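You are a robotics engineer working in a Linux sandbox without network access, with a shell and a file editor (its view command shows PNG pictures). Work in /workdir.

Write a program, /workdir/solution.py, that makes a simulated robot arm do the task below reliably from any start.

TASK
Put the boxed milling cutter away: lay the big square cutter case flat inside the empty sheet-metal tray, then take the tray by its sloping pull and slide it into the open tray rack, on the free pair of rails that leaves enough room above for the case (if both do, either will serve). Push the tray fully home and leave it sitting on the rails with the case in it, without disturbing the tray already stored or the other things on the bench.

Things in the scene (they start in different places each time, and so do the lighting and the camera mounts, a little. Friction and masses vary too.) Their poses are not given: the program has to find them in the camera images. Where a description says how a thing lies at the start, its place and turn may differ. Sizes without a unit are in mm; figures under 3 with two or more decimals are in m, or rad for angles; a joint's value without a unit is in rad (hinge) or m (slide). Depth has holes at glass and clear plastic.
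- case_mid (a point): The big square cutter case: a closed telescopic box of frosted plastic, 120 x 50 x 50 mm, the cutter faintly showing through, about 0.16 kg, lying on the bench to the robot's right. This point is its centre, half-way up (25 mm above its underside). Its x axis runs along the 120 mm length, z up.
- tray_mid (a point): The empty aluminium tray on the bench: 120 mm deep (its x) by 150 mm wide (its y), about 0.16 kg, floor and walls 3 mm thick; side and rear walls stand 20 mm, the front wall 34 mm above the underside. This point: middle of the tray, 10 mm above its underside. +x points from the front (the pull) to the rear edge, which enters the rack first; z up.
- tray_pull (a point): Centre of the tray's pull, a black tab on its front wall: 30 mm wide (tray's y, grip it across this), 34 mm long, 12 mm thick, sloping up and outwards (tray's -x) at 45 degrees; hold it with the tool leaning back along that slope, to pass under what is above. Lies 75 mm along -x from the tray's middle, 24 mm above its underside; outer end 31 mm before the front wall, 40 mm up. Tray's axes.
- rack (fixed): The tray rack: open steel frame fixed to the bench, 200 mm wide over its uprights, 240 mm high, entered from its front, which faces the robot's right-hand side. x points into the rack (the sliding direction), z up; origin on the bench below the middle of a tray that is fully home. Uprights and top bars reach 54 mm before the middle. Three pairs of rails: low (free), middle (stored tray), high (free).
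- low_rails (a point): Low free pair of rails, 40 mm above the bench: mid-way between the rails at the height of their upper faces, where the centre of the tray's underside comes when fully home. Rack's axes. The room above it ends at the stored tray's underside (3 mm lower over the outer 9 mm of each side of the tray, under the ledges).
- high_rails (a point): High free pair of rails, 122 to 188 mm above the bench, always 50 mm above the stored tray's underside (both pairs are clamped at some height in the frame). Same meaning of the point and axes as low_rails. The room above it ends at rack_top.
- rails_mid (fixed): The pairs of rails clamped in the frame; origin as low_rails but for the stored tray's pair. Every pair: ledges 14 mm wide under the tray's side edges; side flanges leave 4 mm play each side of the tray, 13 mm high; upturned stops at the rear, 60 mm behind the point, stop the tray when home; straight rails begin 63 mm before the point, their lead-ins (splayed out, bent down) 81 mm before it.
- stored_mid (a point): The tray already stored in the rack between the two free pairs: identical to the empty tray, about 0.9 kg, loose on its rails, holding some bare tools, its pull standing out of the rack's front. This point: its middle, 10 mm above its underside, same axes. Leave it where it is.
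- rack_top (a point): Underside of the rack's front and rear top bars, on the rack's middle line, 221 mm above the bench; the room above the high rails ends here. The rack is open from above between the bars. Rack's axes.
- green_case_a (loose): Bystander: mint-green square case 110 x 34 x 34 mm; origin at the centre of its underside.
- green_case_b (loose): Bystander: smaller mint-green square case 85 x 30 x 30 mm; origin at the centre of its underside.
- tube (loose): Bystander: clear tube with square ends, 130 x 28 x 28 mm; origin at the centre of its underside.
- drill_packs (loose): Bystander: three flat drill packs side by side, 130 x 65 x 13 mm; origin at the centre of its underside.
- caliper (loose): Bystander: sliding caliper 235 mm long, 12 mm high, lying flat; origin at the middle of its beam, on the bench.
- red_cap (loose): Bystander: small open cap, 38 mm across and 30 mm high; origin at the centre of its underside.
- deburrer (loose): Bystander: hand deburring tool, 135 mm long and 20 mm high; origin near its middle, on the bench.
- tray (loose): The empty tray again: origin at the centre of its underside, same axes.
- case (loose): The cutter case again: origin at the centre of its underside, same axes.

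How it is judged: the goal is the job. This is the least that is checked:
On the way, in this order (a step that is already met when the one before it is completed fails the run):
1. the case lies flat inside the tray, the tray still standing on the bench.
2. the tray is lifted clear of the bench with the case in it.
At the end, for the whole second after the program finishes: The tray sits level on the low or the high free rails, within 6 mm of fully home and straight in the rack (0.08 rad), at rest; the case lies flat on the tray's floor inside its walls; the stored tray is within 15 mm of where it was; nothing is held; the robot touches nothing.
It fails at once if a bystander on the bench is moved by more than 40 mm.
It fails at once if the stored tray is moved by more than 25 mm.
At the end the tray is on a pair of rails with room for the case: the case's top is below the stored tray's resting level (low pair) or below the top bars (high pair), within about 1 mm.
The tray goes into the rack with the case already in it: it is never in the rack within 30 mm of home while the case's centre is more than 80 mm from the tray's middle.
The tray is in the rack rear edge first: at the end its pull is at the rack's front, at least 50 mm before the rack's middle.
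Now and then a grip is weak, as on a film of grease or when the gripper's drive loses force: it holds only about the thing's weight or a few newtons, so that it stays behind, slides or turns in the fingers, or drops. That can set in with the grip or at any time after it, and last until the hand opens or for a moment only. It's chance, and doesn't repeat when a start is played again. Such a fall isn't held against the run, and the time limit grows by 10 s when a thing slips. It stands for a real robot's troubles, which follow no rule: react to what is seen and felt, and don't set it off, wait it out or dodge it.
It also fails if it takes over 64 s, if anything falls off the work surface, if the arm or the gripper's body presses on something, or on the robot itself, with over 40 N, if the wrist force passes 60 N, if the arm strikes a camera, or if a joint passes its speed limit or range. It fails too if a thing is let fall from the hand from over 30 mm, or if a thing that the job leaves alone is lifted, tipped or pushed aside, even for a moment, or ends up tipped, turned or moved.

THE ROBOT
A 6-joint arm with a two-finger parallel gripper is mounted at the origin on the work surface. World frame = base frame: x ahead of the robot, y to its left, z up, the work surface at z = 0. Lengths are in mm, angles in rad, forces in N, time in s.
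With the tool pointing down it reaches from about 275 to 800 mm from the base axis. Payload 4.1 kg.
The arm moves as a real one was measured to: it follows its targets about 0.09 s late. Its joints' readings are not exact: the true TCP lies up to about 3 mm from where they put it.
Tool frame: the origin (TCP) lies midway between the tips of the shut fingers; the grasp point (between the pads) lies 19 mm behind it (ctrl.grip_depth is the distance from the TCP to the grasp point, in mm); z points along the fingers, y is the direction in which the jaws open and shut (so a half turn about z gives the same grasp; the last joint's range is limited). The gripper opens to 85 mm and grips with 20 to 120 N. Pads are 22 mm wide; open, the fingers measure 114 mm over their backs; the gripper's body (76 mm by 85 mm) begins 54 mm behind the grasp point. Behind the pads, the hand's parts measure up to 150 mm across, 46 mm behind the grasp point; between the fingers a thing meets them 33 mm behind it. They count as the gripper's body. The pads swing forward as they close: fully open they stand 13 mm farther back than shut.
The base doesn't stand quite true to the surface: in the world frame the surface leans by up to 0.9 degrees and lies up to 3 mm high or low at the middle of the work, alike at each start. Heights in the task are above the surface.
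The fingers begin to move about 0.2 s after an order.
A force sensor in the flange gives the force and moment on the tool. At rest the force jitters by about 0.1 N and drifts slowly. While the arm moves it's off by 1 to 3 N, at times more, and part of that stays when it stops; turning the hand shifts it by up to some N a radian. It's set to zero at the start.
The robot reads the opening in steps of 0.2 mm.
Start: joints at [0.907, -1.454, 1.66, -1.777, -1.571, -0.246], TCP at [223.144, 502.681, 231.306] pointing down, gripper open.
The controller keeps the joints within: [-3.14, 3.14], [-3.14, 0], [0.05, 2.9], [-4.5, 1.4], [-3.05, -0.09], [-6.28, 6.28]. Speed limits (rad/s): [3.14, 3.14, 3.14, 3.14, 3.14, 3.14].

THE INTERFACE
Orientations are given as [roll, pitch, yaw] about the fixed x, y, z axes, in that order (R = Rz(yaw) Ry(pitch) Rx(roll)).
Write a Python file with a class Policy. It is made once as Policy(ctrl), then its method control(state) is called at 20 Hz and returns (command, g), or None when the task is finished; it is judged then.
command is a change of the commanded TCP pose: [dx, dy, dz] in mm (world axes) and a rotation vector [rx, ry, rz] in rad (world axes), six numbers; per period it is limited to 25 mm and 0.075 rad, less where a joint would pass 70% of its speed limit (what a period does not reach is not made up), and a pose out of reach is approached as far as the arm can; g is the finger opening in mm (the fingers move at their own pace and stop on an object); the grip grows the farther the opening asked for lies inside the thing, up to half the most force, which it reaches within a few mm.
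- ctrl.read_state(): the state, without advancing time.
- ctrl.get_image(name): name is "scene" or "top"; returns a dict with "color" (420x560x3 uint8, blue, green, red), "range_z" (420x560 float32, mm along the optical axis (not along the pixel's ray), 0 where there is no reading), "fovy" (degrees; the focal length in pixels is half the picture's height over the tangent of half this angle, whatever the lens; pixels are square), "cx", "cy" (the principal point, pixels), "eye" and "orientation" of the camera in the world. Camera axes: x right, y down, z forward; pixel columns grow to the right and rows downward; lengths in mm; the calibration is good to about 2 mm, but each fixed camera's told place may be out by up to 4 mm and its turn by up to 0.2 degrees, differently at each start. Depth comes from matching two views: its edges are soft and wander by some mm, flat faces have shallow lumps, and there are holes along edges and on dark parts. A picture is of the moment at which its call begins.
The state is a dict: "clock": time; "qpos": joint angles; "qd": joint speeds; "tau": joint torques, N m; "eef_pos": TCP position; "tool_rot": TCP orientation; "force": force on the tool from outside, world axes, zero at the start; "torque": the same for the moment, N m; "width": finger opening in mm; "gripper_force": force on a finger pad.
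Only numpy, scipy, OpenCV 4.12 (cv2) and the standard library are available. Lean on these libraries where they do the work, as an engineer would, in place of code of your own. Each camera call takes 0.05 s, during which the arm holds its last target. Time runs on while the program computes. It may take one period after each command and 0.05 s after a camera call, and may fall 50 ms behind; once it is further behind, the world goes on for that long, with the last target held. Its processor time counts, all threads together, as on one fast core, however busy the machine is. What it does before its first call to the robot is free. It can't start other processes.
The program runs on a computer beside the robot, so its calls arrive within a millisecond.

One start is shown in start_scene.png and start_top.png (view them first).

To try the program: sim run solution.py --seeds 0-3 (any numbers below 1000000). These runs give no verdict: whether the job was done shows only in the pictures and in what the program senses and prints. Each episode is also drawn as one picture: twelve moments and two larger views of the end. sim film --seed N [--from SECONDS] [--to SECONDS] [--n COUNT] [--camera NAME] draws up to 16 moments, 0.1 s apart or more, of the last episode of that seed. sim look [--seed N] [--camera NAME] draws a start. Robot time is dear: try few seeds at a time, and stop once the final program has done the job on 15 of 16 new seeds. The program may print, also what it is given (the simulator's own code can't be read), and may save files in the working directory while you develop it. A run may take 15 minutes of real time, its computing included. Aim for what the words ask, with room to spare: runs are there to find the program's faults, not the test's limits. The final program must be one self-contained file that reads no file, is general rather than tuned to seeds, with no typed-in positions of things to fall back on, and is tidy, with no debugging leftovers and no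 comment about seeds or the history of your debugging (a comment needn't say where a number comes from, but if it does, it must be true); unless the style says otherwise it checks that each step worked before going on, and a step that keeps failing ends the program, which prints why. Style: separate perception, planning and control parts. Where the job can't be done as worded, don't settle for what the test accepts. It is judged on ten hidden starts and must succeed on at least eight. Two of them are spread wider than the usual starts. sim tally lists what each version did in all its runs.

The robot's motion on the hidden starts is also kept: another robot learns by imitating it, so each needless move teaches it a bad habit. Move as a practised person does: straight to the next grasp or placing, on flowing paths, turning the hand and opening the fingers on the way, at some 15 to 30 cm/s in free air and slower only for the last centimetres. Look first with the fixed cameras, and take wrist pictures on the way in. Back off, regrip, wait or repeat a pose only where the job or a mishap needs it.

View /workdir/start_scene.png

View /workdir/start_top.png

```bash
cd /workdir; ls -la; sim --help; nproc; python3 -c "import scipy, numpy; print(scipy.__version__, numpy.__version__)"; python3 -c "import matplotlib"
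```

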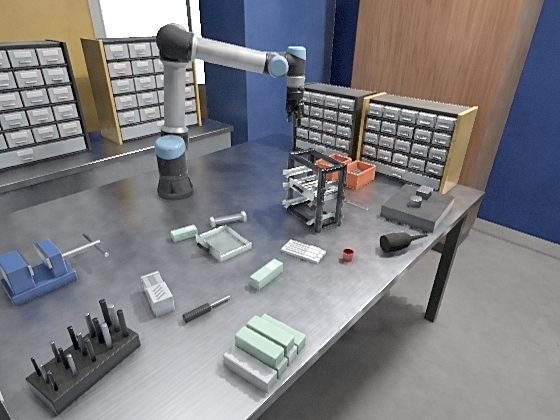

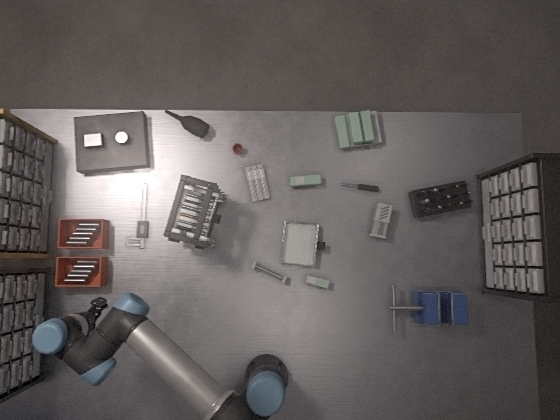

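```text
total 684
drwxr-xr-x  3 agent agent   4096 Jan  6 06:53 .
drwxr-xr-x 23 root  root    4096 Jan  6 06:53 ..
drwxr-xr-x  2 agent agent   4096 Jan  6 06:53 pics
-rw-r--r--  1 agent agent 367862 Jan  1  1970 start_scene.png
-rw-r--r--  1 agent agent 316001 Jan  1  1970 start_top.png
usage: sim [-h] {run,look,film,tally} ...

positional arguments:
  {run,look,film,tally}

options:
  -h, --help            show this help message and exit
4
1.16.1 2.3.5
Traceback (most recent call last):
  File "<string>", line 1, in <module>
    import matplotlib
ModuleNotFoundError: No module named 'matplotlib'
```

```bash
cd /workdir; sim run --help; sim look --help; sim film --help; mkdir -p data; cat > grab.py <<'E'
import numpy as np, pickle, time, os
class Policy:
    def __init__(s, ctrl):
        s.c=ctrl
        d={n:[ctrl.get_image(n) for _ in range(3)] for n in ("top","scene")}
        d['state']=ctrl.read_state()
        n=len(os.listdir('data'))
        print(d['state'], ctrl.grip_depth, [a for a in dir(ctrl) if not a.startswith('_')])
        for k in ("top","scene"): print({a:b for a,b in d[k][0].items() if a not in('color','range_z')})
        pickle.dump(d,open('data/g_%d.pkl'%time.time_ns(),'wb'))
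    def control(s,st): return None
E
time sim run grab.py --seeds 0-1; ls data pics
```

```text
usage: sim run [-h] [--seeds SEEDS] [--film] program

positional arguments:
  program

options:
  -h, --help     show this help message and exit
  --seeds SEEDS
  --film
usage: sim look [-h] [--seed SEED] [--camera CAMERA]

options:
  -h, --help       show this help message and exit
  --seed SEED
  --camera CAMERA
usage: sim film [-h] [--seed SEED] [--from START] [--to STOP] [--n N]
                [--camera CAMERA]

options:
  -h, --help       show this help message and exit
  --seed SEED
  --from START
  --to STOP
  --n N
  --camera CAMERA
seed 0: ran (1.6 s)
  peaks (forces smoothed over 0.04 s; joint_speed as a share of its limit): {'wrist_N': 0.02, 'joint_speed': 0.0}
  printed:
    {'clock': 0.3, 'qpos': array([ 0.9069  , -1.4535  ,  1.659996, -1.777284, -1.570812, -0.246108]), 'qd': array([-0.00040354,  0.00093764,  0.00017197, -0.00144219, -0.00066116,
            0.00088227]), 'tau': array([ 3.04915450e-01, -2.79768213e+01, -2.26534390e+01, -2.51775678e+00,
            1.36150246e-02,  1.00203604e-03]), 'eef_pos': array([223.14523749, 502.67641489, 231.30646204]), 'tool_rot': array([3.14157948e+00, 1.18943717e-05, 1.15300800e+00]), 'force': array([-0.12523192,  0.00396805, -0.0932418 ]), 'torque': array([ 0.01931565, -0.00332433, -0.00051952]), 'gripper_force': 0.0, 'width': 85.34} 18.700000000000003 ['MotionError', 'get_image', 'grip_depth', 'read_state']
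    {'fovy': 50.16001016129418, 'cx': 270.92376725069687, 'cy': 209.39158745730666, 'eye': array([3.93974839e+02, 2.50647819e-01, 1.57798795e+03]), 'orientation': array([-3.00800631, -0.00682158, -1.57674291])}
    {'fovy': 59.77687576882324, 'cx': 274.3698202667801, 'cy': 210.2322803263452, 'eye': array([1260.8264693 , -733.97822602,  705.53143352]), 'orientation': array([-2.08321548, -0.0047093 ,  0.75074248])}
seed 1: ran (1.6 s)
  peaks (forces smoothed over 0.04 s; joint_speed as a share of its limit): {'wrist_N': 0.02, 'joint_speed': 0.0}
  printed:
    {'clock': 0.3, 'qpos': array([ 0.906888, -1.453536,  1.659996, -1.777308, -1.570824, -0.246096]), 'qd': array([ 9.32840933e-04, -3.45035153e-04, -1.01510050e-03,  5.52826567e-04,
           -1.62257249e-04,  6.08324138e-05]), 'tau': array([ 3.06498550e-01, -2.79702598e+01, -2.26623494e+01, -2.51103856e+00,
            9.25651225e-03,  5.83515569e-03]), 'eef_pos': array([223.15638125, 502.67494627, 231.32806496]), 'tool_rot': array([ 3.14155323e+00, -4.33746070e-05,  1.15298400e+00]), 'force': array([-0.16462065, -0.14269697, -0.00811438]), 'torque': array([ 0.0076902 , -0.00285676,  0.00166432]), 'gripper_force': 0.0, 'width': 85.34} 18.700000000000003 ['MotionError', 'get_image', 'grip_depth', 'read_state']
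    {'fovy': 50.16001016129418, 'cx': 270.92376725069687, 'cy': 209.39158745730666, 'eye': array([ 378.746522  ,   10.19443667, 1600.44866449]), 'orientation': array([-3.00108586e+00, -2.40852562e-03, -1.59089312e+00])}
    {'fovy': 59.77687576882324, 'cx': 274.3698202667801, 'cy': 210.2322803263452, 'eye': array([1263.07063637, -756.17980877,  669.21406696]), 'orientation': array([-2.04801825, -0.01051428,  0.73612819])}
2 run
data:
g_1799218453013339391.pkl
g_1799218454180227005.pkl

pics:

real	0m10.712s
user	0m0.028s
sys	0m0.008s
```

```bash
cd /workdir; sed -i '/print(/d' grab.py; sim run grab.py --seeds 2-23 | grep -c ran; ls data | wc -l; ls pics; cat > common.py <<'E'
import numpy as np, pickle, glob, cv2
from scipy.spatial.transform import Rotation as Rot
F=sorted(glob.glob('/workdir/data/g_*.pkl'))
def load(i): return pickle.load(open(F[i],'rb'))
def cloud(im):
    z=im['range_z']; h,w=z.shape; f=h/2/np.tan(np.radians(im['fovy'])/2)
    u,v=np.meshgrid(np.arange(w),np.arange(h))
    P=np.stack([(u-im['cx'])/f*z,(v-im['cy'])/f*z,z],-1)
    R=Rot.from_euler('xyz',im['orientation']).as_matrix()
    return P@R.T+im['eye'], z>0
E
cat > v1.py <<'E'
from common import *
import sys
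d=load(int(sys.argv[1]))
out=[]
for n,(x0,x1,y0,y1) in (('top',(140,420,140,320)),('scene',(110,390,140,320))):
    im=d[n][0]; P,ok=cloud(im)
    c=cv2.resize(im['color'][y0:y1,x0:x1],None,fx=3.5,fy=3.5,interpolation=cv2.INTER_CUBIC)
    h=cv2.applyColorMap(np.clip((P[...,2]+15)/100*255,0,255).astype(np.uint8),cv2.COLORMAP_TURBO); h[~ok]=0
    h=cv2.resize(h[y0:y1,x0:x1],None,fx=3.5,fy=3.5,interpolation=cv2.INTER_NEAREST)
    out.append(np.hstack([c,h]))
    a,b=d[n][0]['range_z'],d[n][1]['range_z']; m=(a>0)&(b>0); print(n,np.median(np.abs(a-b)[m]),np.std((a-b)[m]), np.std(d[n][0]['color'].astype(float)-d[n][1]['color']))
cv2.imwrite('v.png',np.vstack(out))
E
python3 v1.py 0
```

View /workdir/v.png

```text
22
24
top 4.1280518 7.5347333 3.6474892724905663
scene 3.7159424 8.81273 4.046806945794233
```

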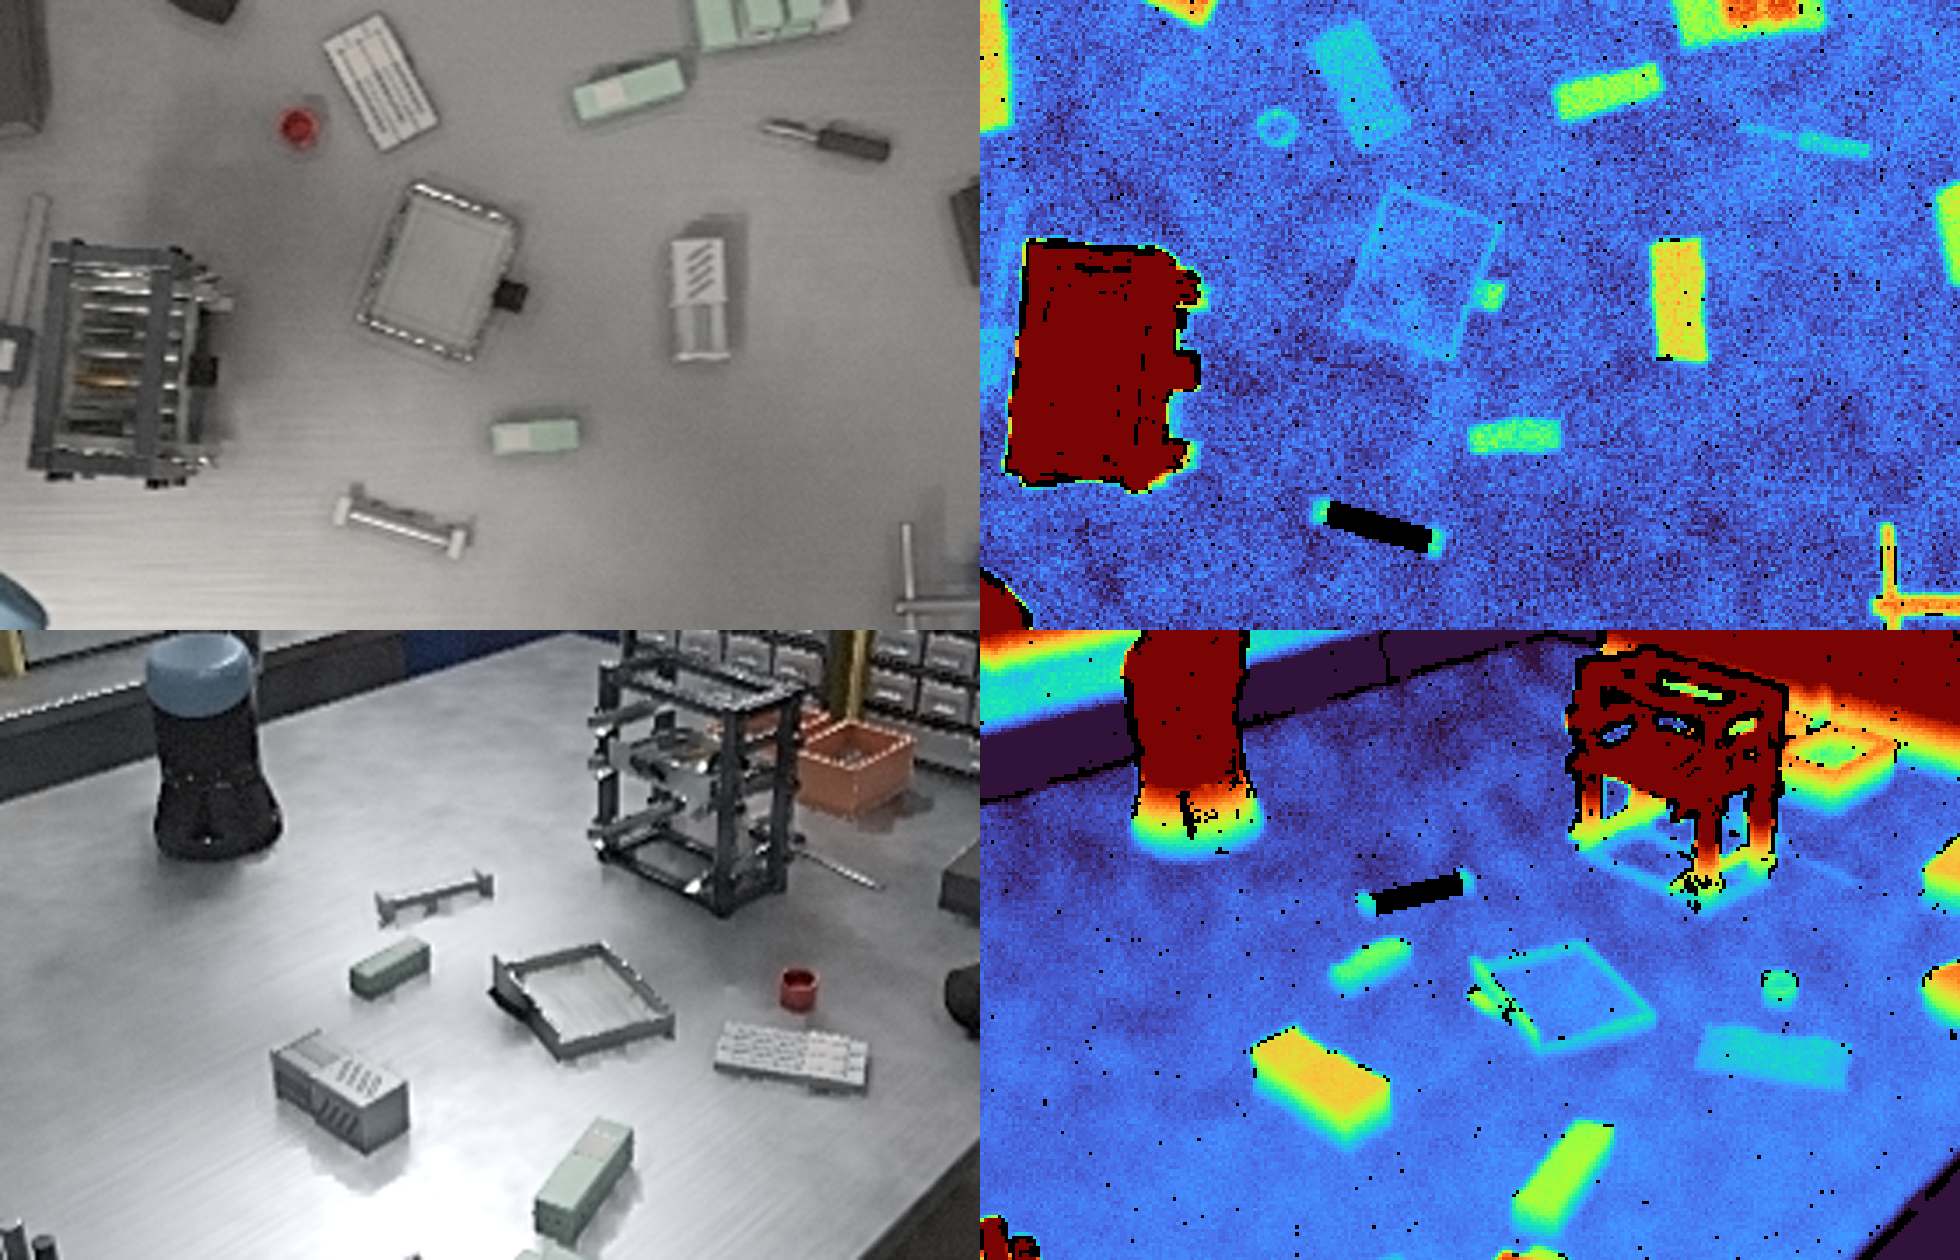

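```bash
cd /workdir; cat > v2.py <<'E'
from common import *
T=[load(i)['top'][0]['color'][100:340,120:440] for i in range(24)]
cv2.imwrite('v.png',np.vstack([np.hstack(T[r*6:r*6+6]) for r in range(4)]))
T=[]
for i in range(8):
    d=load(i); c=np.mean([x['color'] for x in d['scene']],0).astype(np.uint8)
    T.append(cv2.resize(c[125:250,255:380],None,fx=4,fy=4,interpolation=cv2.INTER_CUBIC))
cv2.imwrite('v2.png',np.vstack([np.hstack(T[r*4:r*4+4]) for r in range(2)]))
E
python3 v2.py; sim look --seed 0; sim look --seed 0 --camera x; ls pics
```

View /workdir/v.png

View /workdir/v2.png

```text
picture: /workdir/pics/look_1.png
look_1.png
refused: cameras: scene, top
```

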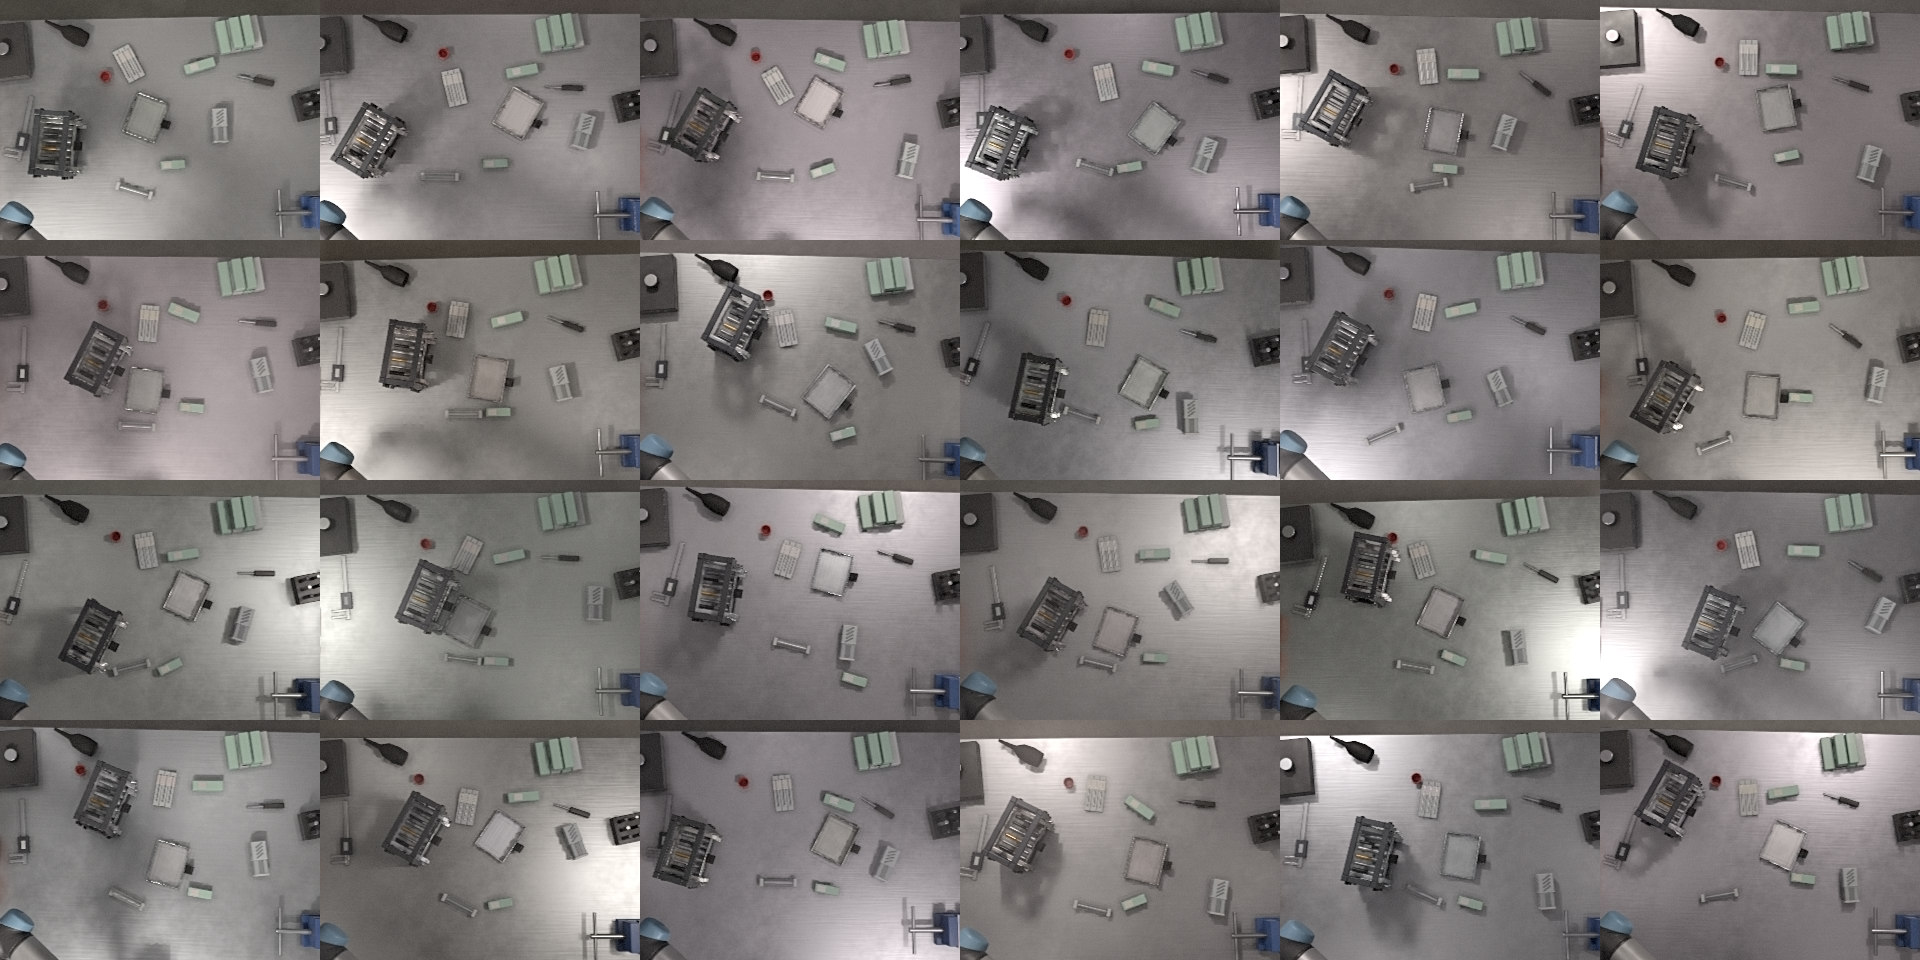

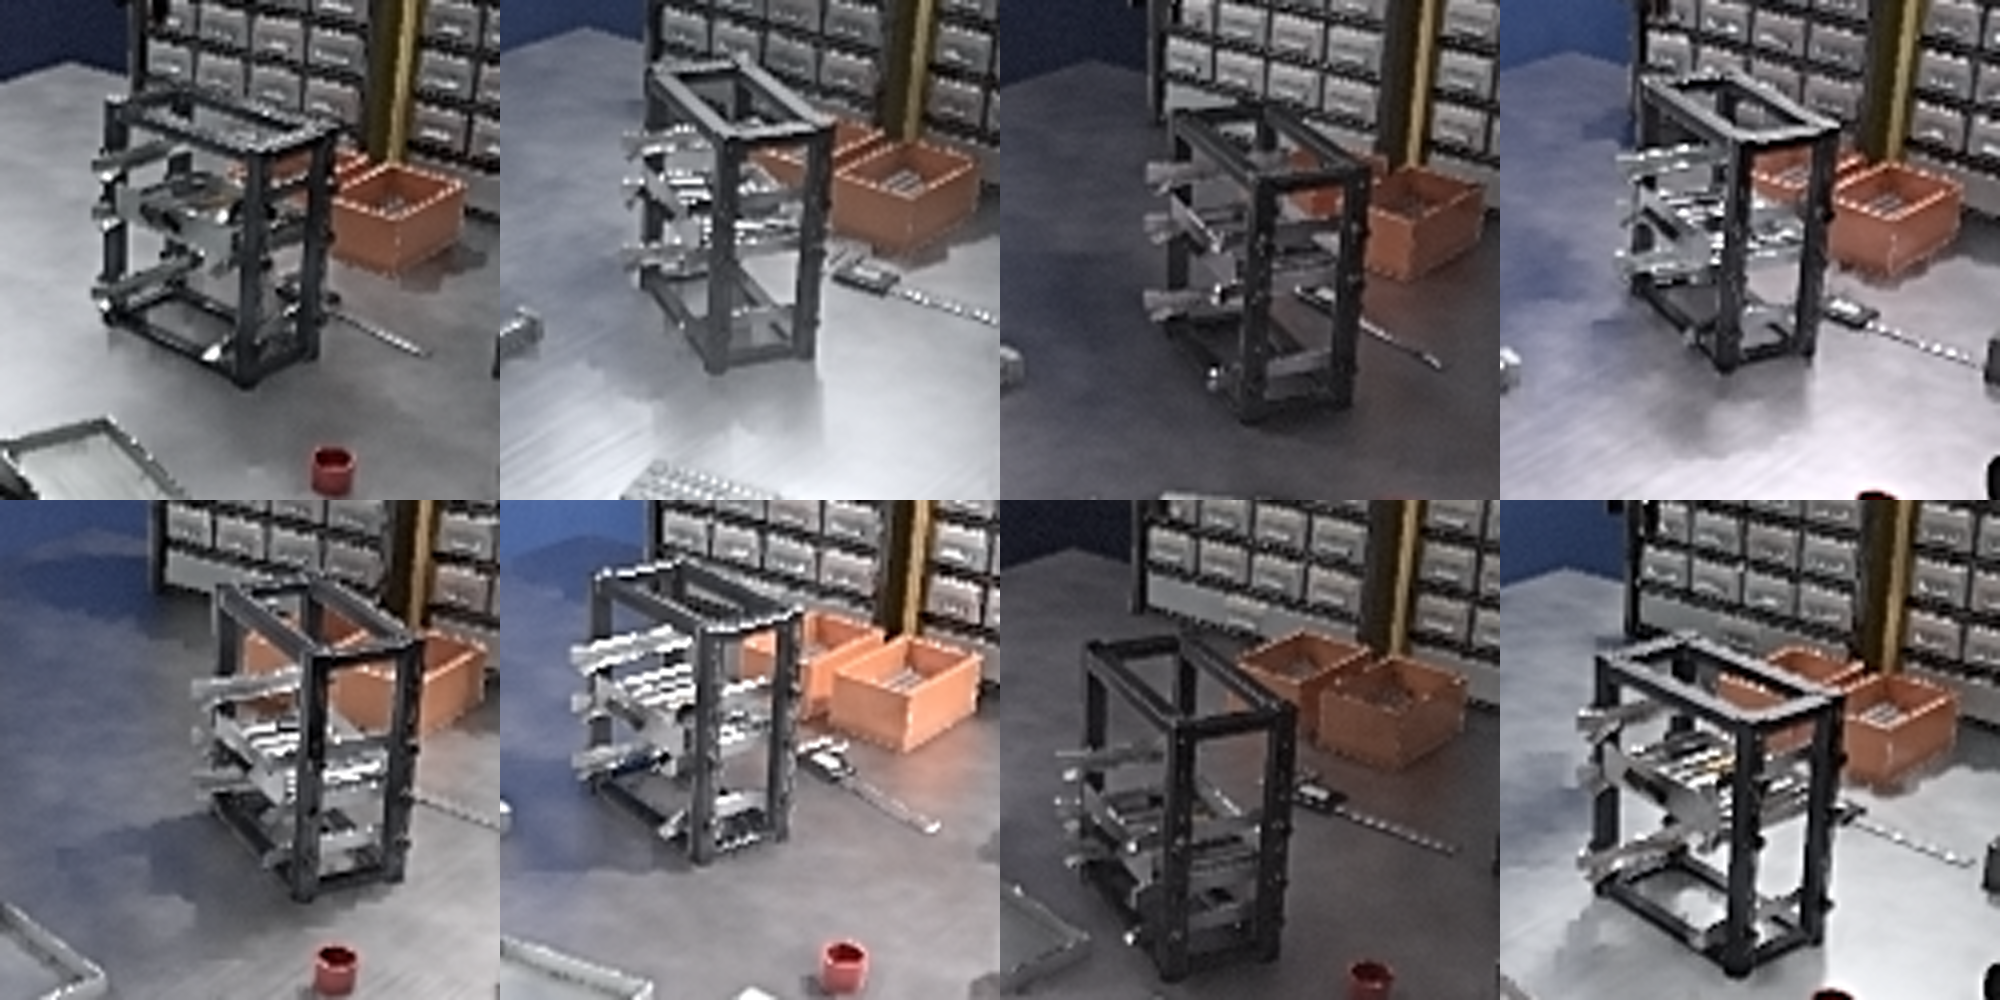

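```bash
cd /workdir; cat >> common.py <<'E'
def avg(ims):
    Z=np.stack([i['range_z'] for i in ims]); n=(Z>0).sum(0)
    z=np.where(n>=2,Z.sum(0)/np.maximum(n,1),0)
    o=dict(ims[0]); o['range_z']=z.astype(np.float32); o['color']=np.mean([i['color'] for i in ims],0).astype(np.uint8); return o
def plane(P,ok):
    m=ok&(P[...,0]>200)&(P[...,0]<800)&(abs(P[...,1])<500)&(abs(P[...,2])<25)
    Q=P[m]; A=np.c_[Q[:,0]-500,Q[:,1],np.ones(len(Q))]; k=np.ones(len(Q),bool)
    for t in (12,8,6,6):
        c=np.linalg.lstsq(A[k],Q[k,2],rcond=None)[0]; k=abs(Q[:,2]-A@c)<t
    return c,np.std((Q[:,2]-A@c)[k])
E
cat > v3.py <<'E'
from common import *
np.set_printoptions(precision=2,suppress=True,linewidth=150)
R={'top':[],'scene':[]};H={'top':[],'scene':[]}
for i in range(24):
    d=load(i); s=''
    for n in R:
        P,ok=cloud(avg(d[n])); c,sd=plane(P,ok); R[n].append([c[0]*57.3,c[1]*57.3,c[2],sd])
        h=P[...,2]-(c[0]*(P[...,0]-500)+c[1]*P[...,1]+c[2]); h[~ok]=np.nan; H[n].append(h)
    print(i,np.array(R['top'][-1]),np.array(R['scene'][-1]))
for n in R: print(n,np.mean(R[n],0),np.std(R[n],0))
def cm(h): return cv2.applyColorMap(np.clip((np.nan_to_num(h)+8)/16*255,0,255).astype(np.uint8),cv2.COLORMAP_TURBO)
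cv2.imwrite('v.png',np.vstack([np.hstack([cm(np.nanmedian(H[n],0)),cm(cv2.blur(np.nan_to_num(H[n][0]),(3,3))),cm(cv2.blur(np.nan_to_num(H[n][1]),(3,3)))]) for n in R]))
E
python3 v3.py 2>/dev/null
```

View /workdir/v.png

```text
0 [ 0.43 -0.07 -3.8   2.48] [ 0.59 -0.19 -2.08  1.52]
1 [ 0.62 -0.24 -0.73  2.45] [ 0.31 -0.19  5.23  1.49]
2 [ 0.46 -0.32 -0.95  2.52] [ 0.48 -0.24  1.77  1.59]
3 [ 0.58 -0.3  -0.39  2.43] [ 0.44 -0.41 -2.02  1.53]
4 [ 0.68 -0.3   1.29  2.45] [ 0.54 -0.09 -0.43  1.55]
5 [ 0.55 -0.44  2.32  2.47] [ 0.6  -0.37 -3.55  1.52]
6 [ 0.56 -0.5   1.19  2.42] [ 0.64 -0.26 -0.93  1.5 ]
7 [ 0.59 -0.33  0.65  2.5 ] [ 0.63 -0.14 -0.64  1.45]
8 [ 0.63 -0.36 -4.17  2.47] [ 0.43 -0.27 -0.59  1.57]
9 [ 0.48 -0.3   0.11  2.44] [ 0.59 -0.49 -5.63  1.51]
10 [ 0.47 -0.18 -1.87  2.5 ] [ 0.67 -0.23 -1.93  1.48]
11 [ 0.36 -0.39 -2.04  2.45] [ 0.43 -0.31 -1.25  1.53]
12 [ 0.66 -0.19  1.86  2.47] [ 0.74 -0.45 -7.97  1.56]
13 [ 0.61 -0.31  4.38  2.47] [ 0.67 -0.33 -2.11  1.55]
14 [ 0.48 -0.37 -2.9   2.48] [ 0.53 -0.14 -0.86  1.53]
15 [ 0.42 -0.19 -1.33  2.46] [ 0.56 -0.13 -1.39  1.52]
16 [ 0.59 -0.43 -0.13  2.44] [ 0.51 -0.18 -2.98  1.55]
17 [ 0.41 -0.22 -2.78  2.47] [ 0.65 -0.34 -1.91  1.57]
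18 [ 0.48 -0.21 -5.28  2.49] [ 0.64 -0.22 -3.94  1.49]
19 [ 0.56 -0.21 -5.94  2.47] [ 0.47 -0.33 -0.53  1.58]
20 [ 0.45 -0.52  0.42  2.44] [ 0.67 -0.39 -2.9   1.54]
21 [ 0.6  -0.15  3.23  2.46] [ 0.62 -0.18  2.76  1.53]
22 [ 0.57 -0.23 -0.08  2.45] [ 0.41 -0.27 -3.2   1.52]
23 [ 0.6  -0.37 -0.61  2.5 ] [ 0.52 -0.28 -1.66  1.51]
top [ 0.54 -0.3  -0.73  2.47] [0.08 0.11 2.52 0.02]
scene [ 0.56 -0.27 -1.61  1.53] [0.1  0.1  2.55 0.03]
```

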